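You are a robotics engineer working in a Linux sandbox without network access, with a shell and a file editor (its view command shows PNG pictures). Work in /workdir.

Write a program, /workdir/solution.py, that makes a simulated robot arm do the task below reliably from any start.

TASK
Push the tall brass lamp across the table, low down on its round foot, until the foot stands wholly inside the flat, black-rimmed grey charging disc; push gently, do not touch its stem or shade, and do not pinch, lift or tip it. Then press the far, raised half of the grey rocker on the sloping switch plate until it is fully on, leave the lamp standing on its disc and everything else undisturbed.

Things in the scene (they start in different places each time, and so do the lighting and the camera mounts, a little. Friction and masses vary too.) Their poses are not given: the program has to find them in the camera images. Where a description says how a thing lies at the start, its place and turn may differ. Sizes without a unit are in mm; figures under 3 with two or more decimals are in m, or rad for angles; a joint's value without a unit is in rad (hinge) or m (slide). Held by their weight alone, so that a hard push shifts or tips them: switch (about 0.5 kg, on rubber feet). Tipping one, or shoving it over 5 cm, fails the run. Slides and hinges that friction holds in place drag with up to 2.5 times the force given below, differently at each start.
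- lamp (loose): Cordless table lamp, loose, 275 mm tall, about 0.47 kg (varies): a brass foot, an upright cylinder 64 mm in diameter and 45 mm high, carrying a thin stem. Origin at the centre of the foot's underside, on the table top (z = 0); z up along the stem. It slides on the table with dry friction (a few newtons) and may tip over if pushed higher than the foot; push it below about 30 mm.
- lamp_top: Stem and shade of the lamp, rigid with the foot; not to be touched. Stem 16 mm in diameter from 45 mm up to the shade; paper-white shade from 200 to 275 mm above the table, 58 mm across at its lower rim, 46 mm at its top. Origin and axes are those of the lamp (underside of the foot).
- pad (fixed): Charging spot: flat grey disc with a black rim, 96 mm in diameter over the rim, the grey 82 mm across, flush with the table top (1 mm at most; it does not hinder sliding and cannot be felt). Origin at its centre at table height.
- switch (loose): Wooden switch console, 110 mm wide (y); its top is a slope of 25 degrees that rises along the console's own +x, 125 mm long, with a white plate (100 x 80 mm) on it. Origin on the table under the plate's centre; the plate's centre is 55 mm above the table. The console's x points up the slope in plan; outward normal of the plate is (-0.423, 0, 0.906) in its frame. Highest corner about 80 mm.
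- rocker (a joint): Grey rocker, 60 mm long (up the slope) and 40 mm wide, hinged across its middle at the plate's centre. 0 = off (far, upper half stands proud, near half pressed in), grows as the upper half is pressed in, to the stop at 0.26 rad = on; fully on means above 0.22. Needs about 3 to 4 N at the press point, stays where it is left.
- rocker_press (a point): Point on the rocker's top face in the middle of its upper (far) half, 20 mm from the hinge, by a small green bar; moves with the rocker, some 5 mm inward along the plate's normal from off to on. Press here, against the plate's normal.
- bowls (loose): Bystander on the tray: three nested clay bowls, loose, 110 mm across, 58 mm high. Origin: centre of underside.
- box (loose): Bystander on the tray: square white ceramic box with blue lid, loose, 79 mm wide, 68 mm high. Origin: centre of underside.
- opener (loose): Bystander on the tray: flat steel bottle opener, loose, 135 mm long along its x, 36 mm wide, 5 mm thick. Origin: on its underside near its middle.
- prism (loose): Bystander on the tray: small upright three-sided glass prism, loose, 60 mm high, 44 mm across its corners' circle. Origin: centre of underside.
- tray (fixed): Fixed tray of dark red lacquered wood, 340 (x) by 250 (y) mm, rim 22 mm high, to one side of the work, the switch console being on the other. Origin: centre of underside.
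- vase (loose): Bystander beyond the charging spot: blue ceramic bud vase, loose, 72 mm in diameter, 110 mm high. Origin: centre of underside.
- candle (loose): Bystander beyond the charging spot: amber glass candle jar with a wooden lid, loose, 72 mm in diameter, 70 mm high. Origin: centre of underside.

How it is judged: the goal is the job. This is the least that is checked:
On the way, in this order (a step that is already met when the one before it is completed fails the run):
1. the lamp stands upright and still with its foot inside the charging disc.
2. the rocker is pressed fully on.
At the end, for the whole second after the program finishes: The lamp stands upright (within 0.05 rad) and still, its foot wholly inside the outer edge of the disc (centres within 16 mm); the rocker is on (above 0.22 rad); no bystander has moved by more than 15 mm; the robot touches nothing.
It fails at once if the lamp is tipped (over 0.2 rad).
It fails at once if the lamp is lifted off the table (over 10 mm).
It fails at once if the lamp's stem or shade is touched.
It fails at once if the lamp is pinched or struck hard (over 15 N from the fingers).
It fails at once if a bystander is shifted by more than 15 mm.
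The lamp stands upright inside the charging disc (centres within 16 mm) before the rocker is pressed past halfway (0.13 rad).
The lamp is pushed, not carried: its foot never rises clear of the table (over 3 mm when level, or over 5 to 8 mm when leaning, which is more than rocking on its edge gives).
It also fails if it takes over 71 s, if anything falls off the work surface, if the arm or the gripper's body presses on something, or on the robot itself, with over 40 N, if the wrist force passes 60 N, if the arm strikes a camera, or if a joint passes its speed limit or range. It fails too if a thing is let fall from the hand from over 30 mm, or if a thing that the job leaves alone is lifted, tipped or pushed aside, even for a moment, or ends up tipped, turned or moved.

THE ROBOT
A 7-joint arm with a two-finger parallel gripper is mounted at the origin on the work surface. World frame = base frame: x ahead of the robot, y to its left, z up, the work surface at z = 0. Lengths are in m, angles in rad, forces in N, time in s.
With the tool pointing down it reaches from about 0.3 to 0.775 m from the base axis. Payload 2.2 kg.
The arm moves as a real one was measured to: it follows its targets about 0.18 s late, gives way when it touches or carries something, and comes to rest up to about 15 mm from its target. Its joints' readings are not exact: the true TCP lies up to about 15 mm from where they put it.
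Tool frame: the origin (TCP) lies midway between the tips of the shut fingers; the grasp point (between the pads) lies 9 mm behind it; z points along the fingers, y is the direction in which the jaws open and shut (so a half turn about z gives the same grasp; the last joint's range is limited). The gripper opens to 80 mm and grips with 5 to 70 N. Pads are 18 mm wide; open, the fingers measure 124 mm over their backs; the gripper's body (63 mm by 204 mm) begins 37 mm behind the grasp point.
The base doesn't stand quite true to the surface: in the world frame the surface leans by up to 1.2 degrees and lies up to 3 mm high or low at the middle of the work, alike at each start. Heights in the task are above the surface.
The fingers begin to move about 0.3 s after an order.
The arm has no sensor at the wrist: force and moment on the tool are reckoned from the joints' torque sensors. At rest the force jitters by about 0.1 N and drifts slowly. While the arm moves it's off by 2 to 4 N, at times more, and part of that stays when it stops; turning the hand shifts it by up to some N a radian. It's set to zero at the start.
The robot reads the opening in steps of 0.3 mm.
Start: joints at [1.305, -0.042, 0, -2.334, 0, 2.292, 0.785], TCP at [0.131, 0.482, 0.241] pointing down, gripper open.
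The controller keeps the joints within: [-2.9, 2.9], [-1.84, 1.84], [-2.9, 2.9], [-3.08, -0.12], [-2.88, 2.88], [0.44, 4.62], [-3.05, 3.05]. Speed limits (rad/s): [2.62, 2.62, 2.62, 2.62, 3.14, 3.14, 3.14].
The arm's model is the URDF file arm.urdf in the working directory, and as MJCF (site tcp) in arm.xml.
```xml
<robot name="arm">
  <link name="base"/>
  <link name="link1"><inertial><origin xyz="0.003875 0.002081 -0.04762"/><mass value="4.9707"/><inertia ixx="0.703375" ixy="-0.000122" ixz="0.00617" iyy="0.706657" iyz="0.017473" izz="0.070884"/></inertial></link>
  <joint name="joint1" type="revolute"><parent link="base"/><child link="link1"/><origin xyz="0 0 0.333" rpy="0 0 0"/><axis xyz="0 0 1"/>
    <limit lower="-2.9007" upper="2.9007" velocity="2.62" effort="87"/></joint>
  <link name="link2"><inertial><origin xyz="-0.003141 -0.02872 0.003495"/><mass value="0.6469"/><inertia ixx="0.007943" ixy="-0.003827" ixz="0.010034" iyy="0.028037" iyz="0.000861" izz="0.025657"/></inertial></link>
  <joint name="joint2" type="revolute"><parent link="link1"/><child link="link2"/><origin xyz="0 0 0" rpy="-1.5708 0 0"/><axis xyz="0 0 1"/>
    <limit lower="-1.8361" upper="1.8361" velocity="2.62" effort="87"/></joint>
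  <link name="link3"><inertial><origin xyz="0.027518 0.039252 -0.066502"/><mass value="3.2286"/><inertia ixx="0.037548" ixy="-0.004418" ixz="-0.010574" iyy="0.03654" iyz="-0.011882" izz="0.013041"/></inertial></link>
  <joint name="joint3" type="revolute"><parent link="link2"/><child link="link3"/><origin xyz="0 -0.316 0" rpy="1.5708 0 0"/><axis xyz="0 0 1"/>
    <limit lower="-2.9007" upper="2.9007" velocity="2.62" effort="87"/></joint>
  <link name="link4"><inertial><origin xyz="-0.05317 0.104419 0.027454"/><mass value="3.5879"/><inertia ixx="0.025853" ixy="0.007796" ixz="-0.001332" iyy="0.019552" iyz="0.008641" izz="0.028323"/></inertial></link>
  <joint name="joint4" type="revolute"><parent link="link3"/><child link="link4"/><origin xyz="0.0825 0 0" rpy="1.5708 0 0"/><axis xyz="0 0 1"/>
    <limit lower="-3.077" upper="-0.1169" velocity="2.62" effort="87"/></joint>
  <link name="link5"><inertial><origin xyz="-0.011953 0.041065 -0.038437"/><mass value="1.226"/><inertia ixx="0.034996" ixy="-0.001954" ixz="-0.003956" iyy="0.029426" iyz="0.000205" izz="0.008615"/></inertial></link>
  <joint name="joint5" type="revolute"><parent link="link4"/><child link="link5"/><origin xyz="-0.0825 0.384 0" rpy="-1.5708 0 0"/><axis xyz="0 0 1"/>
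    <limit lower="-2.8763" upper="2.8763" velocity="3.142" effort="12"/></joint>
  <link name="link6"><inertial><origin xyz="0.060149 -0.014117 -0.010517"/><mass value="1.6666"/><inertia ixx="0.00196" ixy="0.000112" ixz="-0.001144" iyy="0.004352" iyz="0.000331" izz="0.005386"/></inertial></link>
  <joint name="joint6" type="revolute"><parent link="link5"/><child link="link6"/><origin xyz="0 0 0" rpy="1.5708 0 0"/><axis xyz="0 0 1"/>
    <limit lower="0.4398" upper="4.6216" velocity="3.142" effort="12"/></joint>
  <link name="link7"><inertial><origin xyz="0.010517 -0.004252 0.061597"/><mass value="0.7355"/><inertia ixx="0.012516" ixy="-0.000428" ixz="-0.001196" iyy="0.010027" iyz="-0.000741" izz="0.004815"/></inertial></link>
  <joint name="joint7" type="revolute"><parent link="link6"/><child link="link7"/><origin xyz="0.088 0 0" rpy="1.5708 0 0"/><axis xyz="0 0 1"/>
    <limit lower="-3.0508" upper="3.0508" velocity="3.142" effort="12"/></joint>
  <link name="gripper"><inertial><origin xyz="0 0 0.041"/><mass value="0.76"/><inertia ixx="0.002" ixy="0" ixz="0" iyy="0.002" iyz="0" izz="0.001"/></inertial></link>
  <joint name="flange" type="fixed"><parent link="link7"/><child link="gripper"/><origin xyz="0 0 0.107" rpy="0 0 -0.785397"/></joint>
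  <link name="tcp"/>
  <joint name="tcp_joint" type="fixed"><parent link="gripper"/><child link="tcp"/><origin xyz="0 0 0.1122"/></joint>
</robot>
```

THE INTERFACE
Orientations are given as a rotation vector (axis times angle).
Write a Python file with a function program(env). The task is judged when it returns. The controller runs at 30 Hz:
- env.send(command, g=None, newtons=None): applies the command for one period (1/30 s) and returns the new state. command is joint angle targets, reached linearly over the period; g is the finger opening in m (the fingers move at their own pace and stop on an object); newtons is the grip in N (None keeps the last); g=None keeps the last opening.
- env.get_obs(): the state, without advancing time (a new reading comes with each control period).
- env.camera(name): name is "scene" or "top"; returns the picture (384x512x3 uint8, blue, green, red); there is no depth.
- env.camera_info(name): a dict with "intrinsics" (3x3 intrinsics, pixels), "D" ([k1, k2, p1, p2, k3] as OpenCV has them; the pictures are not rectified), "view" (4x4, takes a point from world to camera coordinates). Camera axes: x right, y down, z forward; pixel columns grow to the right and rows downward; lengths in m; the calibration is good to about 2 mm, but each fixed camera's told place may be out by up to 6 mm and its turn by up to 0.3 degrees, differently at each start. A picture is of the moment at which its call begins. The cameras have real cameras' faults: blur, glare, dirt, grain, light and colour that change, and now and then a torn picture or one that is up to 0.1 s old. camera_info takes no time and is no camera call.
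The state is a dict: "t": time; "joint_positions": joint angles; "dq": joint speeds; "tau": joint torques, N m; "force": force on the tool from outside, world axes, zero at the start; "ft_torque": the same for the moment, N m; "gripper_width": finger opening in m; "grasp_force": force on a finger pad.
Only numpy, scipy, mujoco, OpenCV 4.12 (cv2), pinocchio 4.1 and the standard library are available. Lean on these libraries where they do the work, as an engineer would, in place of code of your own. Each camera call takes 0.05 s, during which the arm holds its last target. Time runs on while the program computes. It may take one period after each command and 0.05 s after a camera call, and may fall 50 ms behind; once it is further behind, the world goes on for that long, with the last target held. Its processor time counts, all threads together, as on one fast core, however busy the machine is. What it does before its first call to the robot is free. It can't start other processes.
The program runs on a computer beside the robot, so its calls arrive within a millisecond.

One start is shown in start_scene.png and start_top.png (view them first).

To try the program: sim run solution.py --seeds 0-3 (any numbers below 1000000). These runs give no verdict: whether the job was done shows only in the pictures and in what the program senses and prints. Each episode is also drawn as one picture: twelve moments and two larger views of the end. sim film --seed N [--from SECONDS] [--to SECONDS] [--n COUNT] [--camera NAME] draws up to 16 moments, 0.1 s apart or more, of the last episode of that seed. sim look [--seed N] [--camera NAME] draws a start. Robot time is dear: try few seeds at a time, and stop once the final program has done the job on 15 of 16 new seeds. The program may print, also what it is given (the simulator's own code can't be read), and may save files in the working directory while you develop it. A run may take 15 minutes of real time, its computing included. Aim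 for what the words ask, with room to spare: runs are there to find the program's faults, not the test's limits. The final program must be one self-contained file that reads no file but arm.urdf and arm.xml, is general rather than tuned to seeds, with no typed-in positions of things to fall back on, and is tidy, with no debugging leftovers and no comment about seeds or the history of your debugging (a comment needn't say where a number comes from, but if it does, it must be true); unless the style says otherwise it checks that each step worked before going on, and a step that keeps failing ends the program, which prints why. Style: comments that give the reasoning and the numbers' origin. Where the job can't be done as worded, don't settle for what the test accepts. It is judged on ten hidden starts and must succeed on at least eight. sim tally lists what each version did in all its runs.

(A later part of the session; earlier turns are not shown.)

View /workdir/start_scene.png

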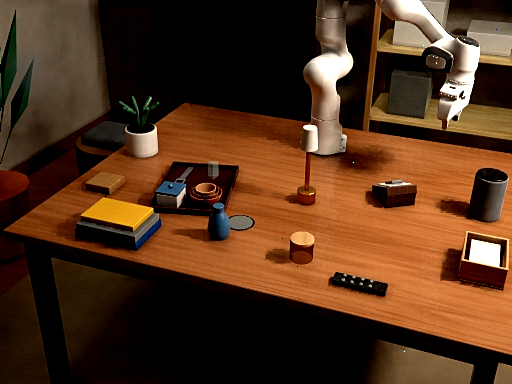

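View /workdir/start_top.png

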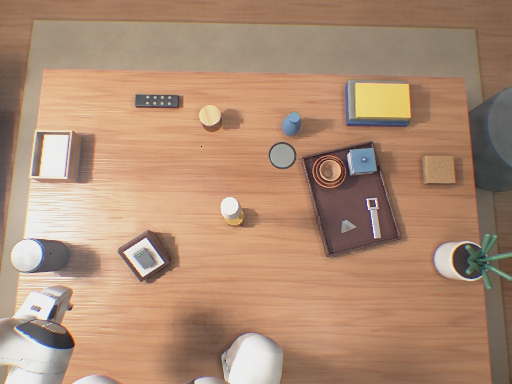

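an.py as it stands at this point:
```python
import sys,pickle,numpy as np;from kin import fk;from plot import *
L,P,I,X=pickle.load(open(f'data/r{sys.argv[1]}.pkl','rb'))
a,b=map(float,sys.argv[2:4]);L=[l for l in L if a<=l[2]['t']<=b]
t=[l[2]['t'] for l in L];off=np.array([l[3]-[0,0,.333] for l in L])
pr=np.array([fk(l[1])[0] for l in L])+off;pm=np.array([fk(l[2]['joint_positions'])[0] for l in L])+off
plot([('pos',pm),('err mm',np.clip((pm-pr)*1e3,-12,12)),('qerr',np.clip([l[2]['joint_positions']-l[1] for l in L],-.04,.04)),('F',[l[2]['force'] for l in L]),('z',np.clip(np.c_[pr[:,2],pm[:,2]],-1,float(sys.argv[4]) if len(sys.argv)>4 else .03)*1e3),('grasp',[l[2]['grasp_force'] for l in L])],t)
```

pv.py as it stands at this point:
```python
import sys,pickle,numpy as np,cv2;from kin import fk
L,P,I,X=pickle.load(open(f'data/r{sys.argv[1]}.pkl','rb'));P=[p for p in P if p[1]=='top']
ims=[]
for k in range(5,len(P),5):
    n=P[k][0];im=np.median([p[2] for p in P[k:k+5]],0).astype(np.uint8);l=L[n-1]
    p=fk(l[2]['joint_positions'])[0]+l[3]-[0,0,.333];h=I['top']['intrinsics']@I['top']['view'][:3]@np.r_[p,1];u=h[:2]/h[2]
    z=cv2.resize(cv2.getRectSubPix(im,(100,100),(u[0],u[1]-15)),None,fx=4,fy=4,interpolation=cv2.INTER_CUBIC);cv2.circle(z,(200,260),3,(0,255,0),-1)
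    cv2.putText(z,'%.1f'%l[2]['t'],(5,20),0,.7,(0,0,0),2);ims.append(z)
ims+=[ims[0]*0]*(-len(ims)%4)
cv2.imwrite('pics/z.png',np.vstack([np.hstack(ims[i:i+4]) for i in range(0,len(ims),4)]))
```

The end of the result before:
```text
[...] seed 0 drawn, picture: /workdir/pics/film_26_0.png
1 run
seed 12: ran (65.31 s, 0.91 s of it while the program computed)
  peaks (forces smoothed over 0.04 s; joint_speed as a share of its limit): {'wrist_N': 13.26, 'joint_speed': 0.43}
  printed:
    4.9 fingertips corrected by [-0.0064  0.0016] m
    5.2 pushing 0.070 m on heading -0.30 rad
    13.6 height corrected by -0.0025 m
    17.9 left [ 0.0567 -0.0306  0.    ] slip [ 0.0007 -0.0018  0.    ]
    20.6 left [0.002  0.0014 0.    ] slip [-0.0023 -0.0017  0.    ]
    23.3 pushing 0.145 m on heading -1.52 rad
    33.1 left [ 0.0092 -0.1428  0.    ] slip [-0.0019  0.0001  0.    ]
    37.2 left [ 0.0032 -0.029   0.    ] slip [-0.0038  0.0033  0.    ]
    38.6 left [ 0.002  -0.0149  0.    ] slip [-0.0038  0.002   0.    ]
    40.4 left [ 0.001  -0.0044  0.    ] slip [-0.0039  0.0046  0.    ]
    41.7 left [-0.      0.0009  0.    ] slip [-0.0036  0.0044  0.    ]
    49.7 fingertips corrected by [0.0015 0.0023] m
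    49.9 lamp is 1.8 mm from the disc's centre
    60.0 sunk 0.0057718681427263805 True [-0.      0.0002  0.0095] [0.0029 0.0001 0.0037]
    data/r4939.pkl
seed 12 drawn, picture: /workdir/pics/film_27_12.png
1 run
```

```bash
cd /workdir; python3 an.py 4939 0 66; cp pics/p.png pics/p1.png; python3 an.py 4939 55 64 .09; python3 pv.py 4939
```

View /workdir/pics/film_27_12.png

View /workdir/pics/p1.png

View /workdir/pics/p.png

View /workdir/pics/z.png

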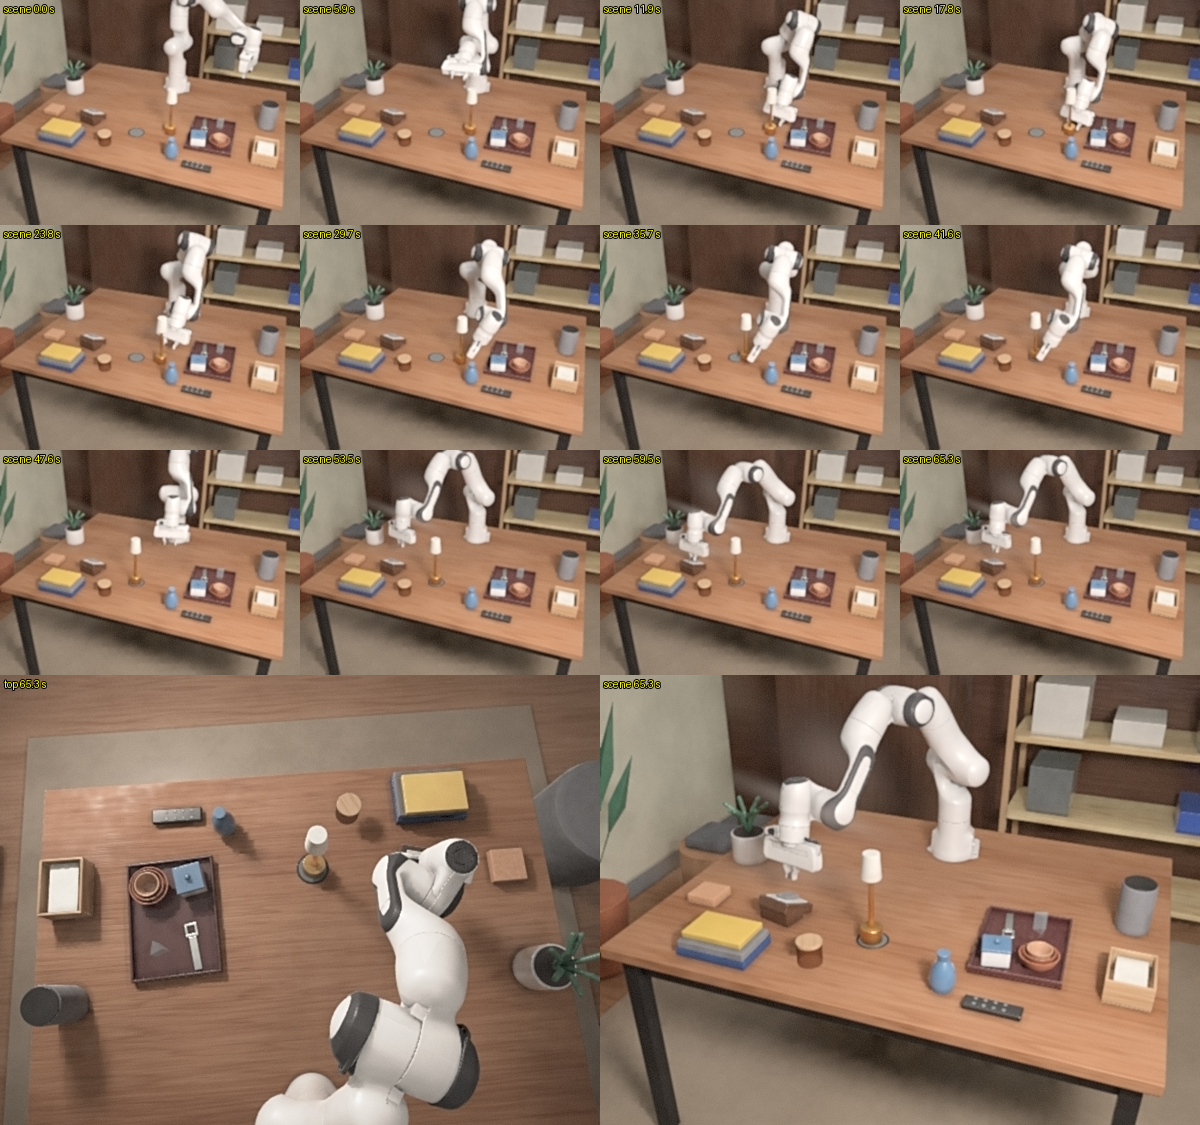

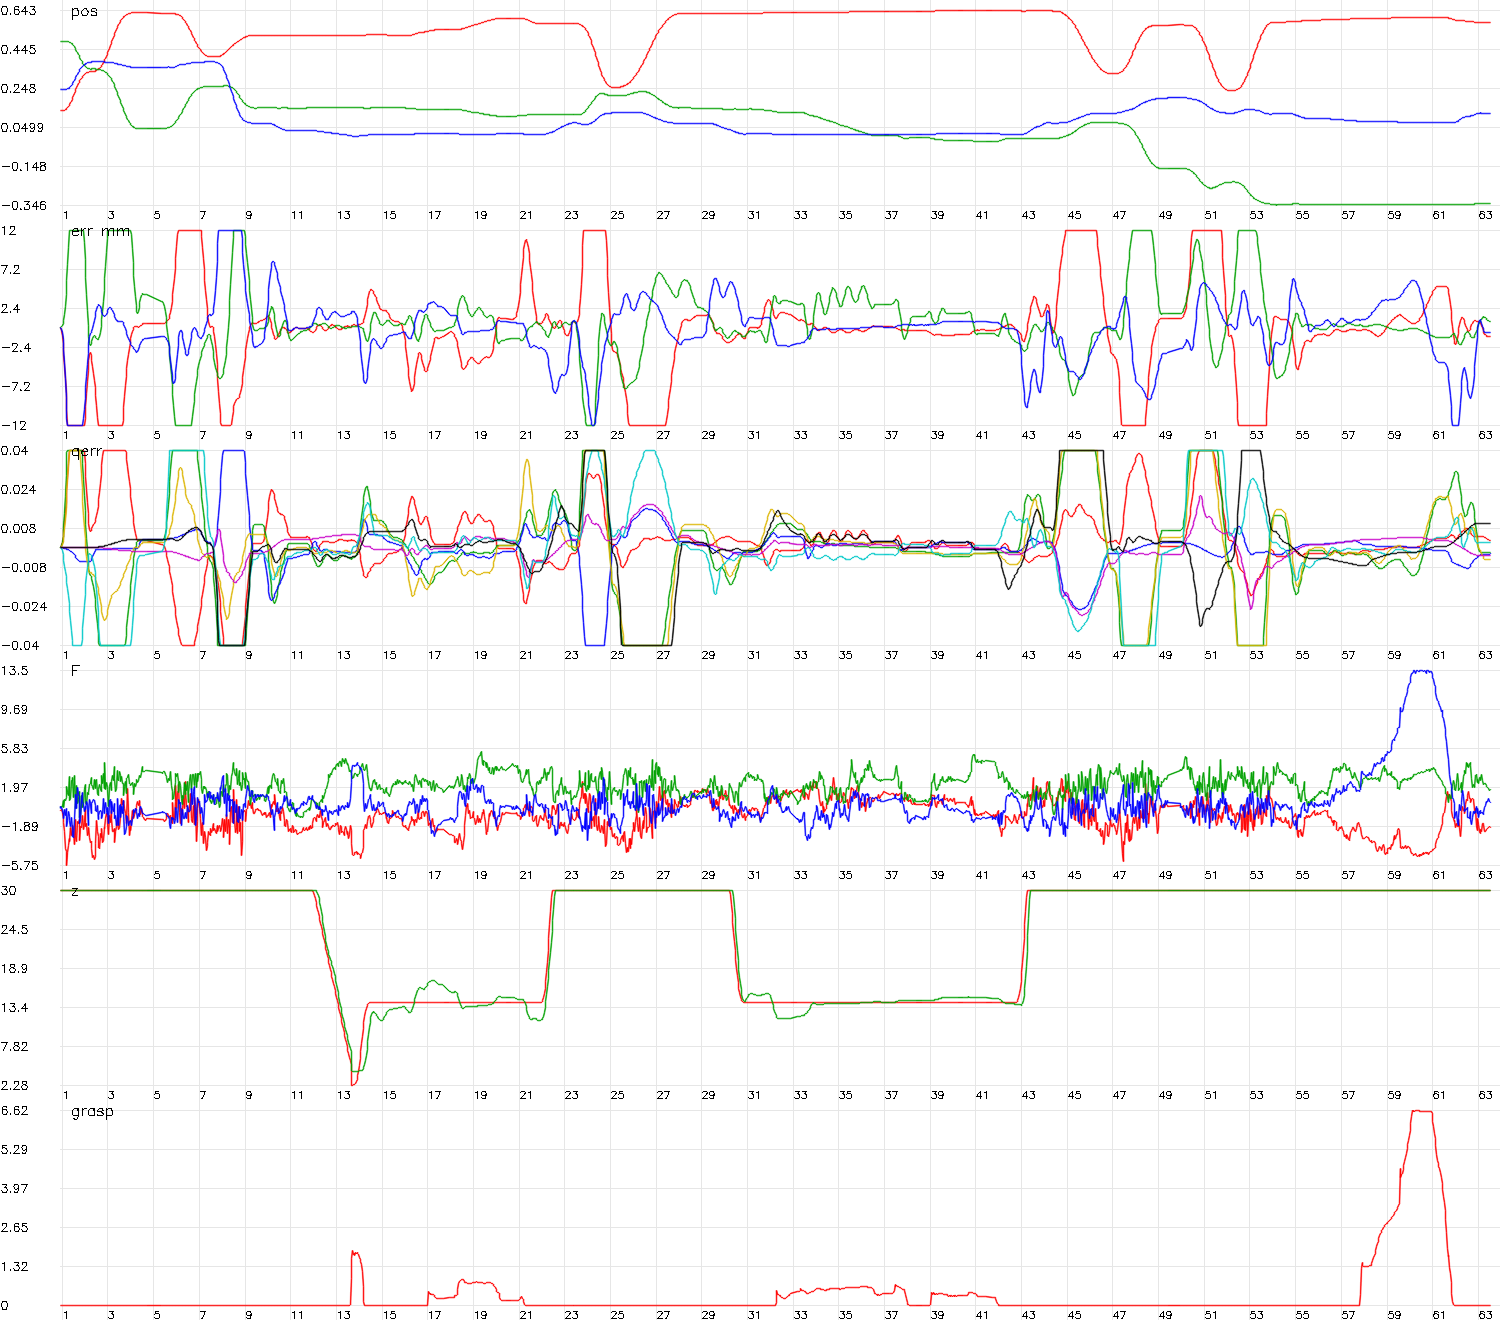

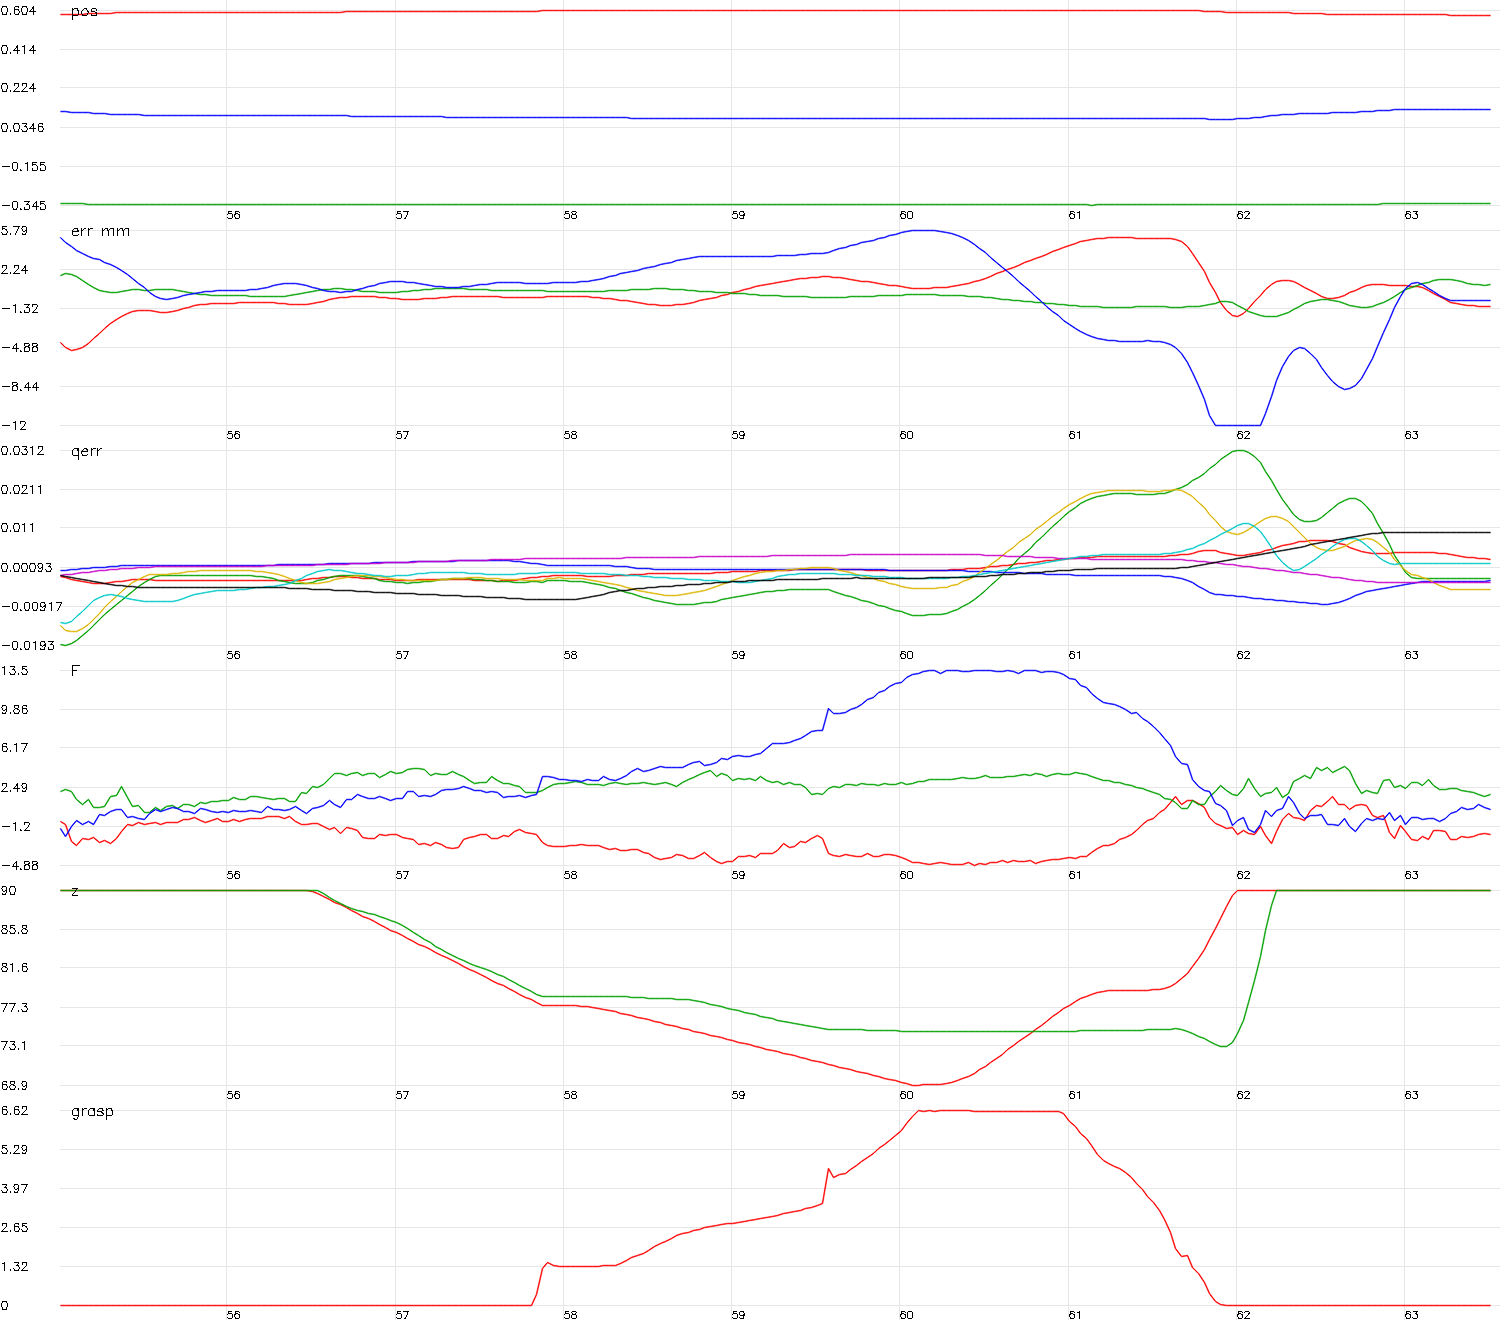

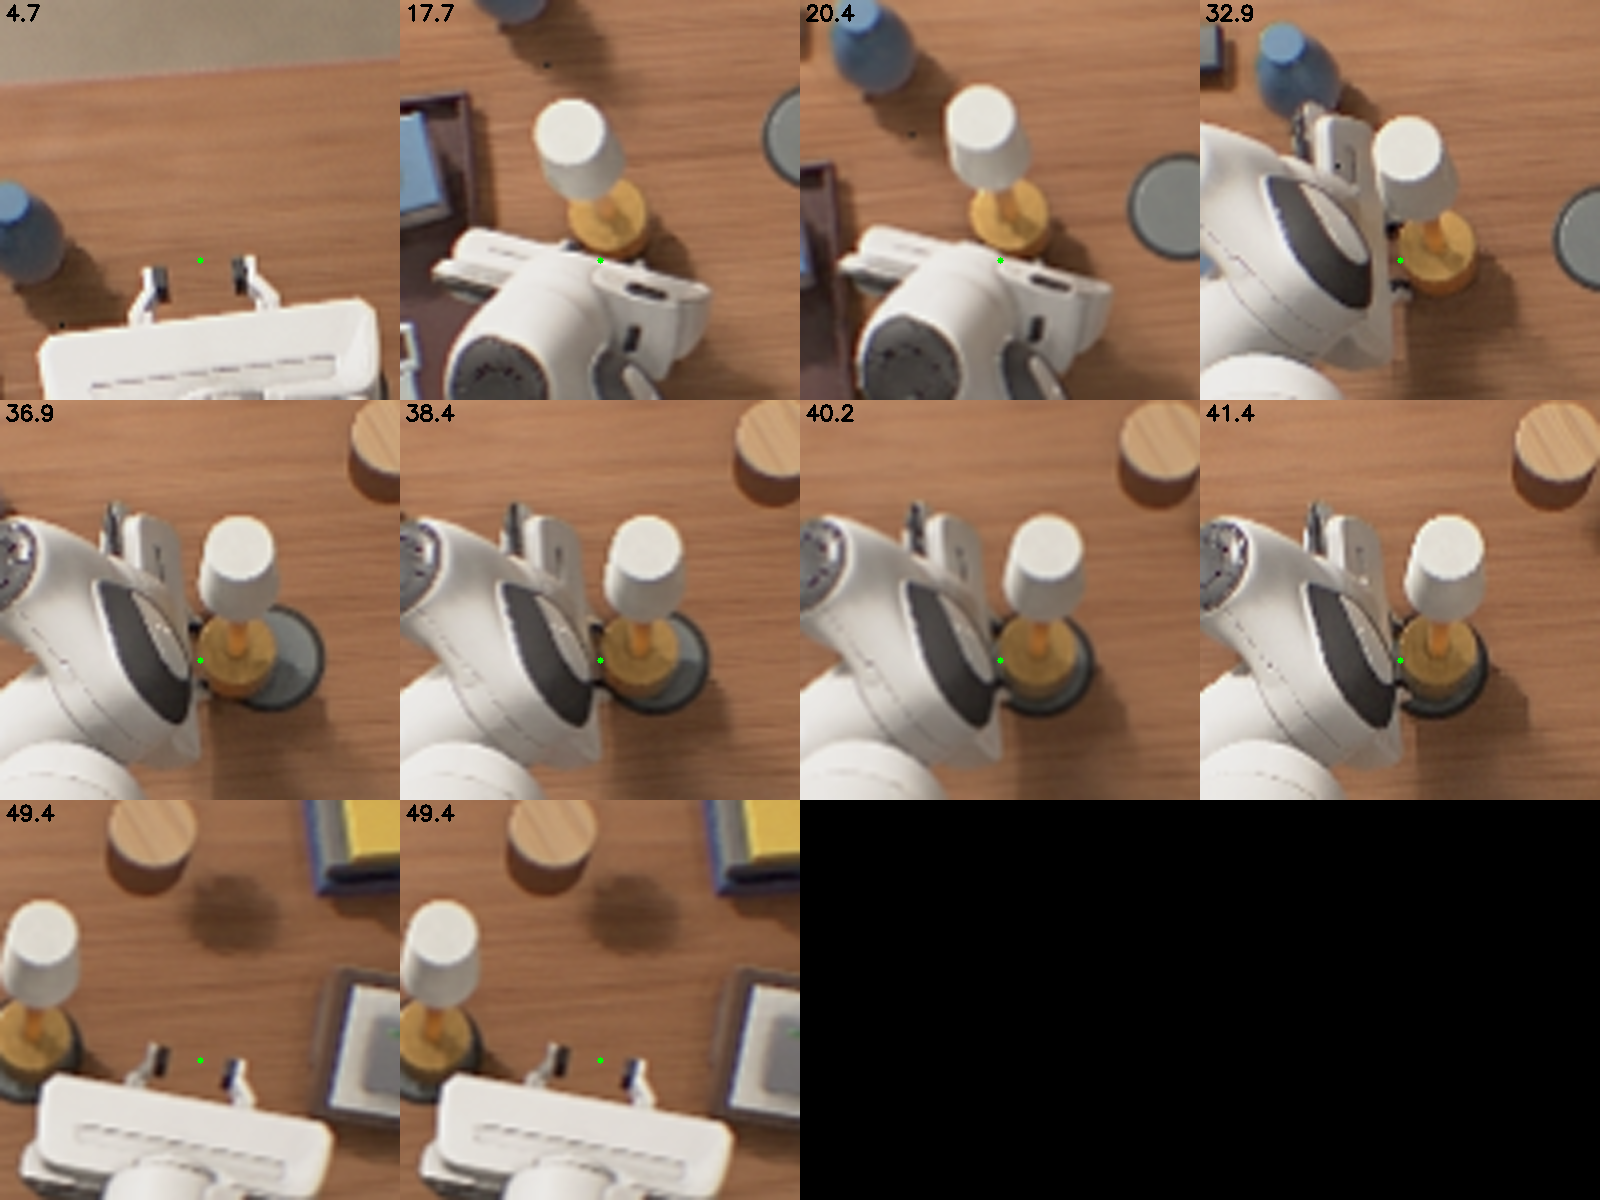

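```bash
cd /workdir; cat > chk.py <<'E'
import pickle,numpy as np,cv2,solution as S
def pr(I,p):
    V=I['view'];return cv2.projectPoints(np.atleast_2d(p).astype(float),cv2.Rodrigues(V[:3,:3])[0],V[:3,3],I['intrinsics'],I['D'])[0][:,0]
row=[]
for f in('2181','4939'):
    L,P,I,X=pickle.load(open(f'data/r{f}.pkl','rb'));u=pr(I['scene'],np.r_[X['seen']['switch'][:2],.06])[0]
    for ims in(X['scene0'],X['end']['scene']):
        row.append(cv2.resize(cv2.getRectSubPix(np.median(ims,0).astype(np.uint8),(50,50),tuple(u)),None,fx=8,fy=8,interpolation=cv2.INTER_CUBIC))
c=S.Cell(X['seen']);r2=[]
for k,cam in((5*4,'top'),(5*2,'top'),(5*9,'top'),(None,'scene')):
    if k: n=P[k][0];im=np.median([p[2] for p in P[k:k+5]],0).astype(np.uint8)
    else: n=len(L);im=np.median(X['end']['scene'],0).astype(np.uint8)
    l=L[n-1];c.model.body('link1').pos=l[3];p=c.tcp(l[2]['joint_positions'])[0];u0=pr(I[cam],p+[-.1,0,.15])[0]
    z=cv2.resize(cv2.getRectSubPix(im,(200,200),tuple(u0)),None,fx=2,fy=2,interpolation=cv2.INTER_CUBIC)
    for nme,b in c.BALLS.items():
        k_=c.data.body(nme);W=b[:,:3]@k_.xmat.reshape(3,3).T+k_.xpos;U=(pr(I[cam],W)-u0+100)*2;dep=W@I[cam]['view'][2,:3]+I[cam]['view'][2,3]
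        for u,r,d in zip(U,b[:,3],dep): cv2.circle(z,tuple(u.astype(int)),int(2*r*I[cam]['intrinsics'][0,0]/d),(0,200,0) if nme=='gripper' else (255,0,0),1)
    r2.append(z)
cv2.imwrite('pics/z.png',np.vstack([np.hstack(row),np.hstack(r2)]))
E
python3 chk.py
```

View /workdir/pics/z.png

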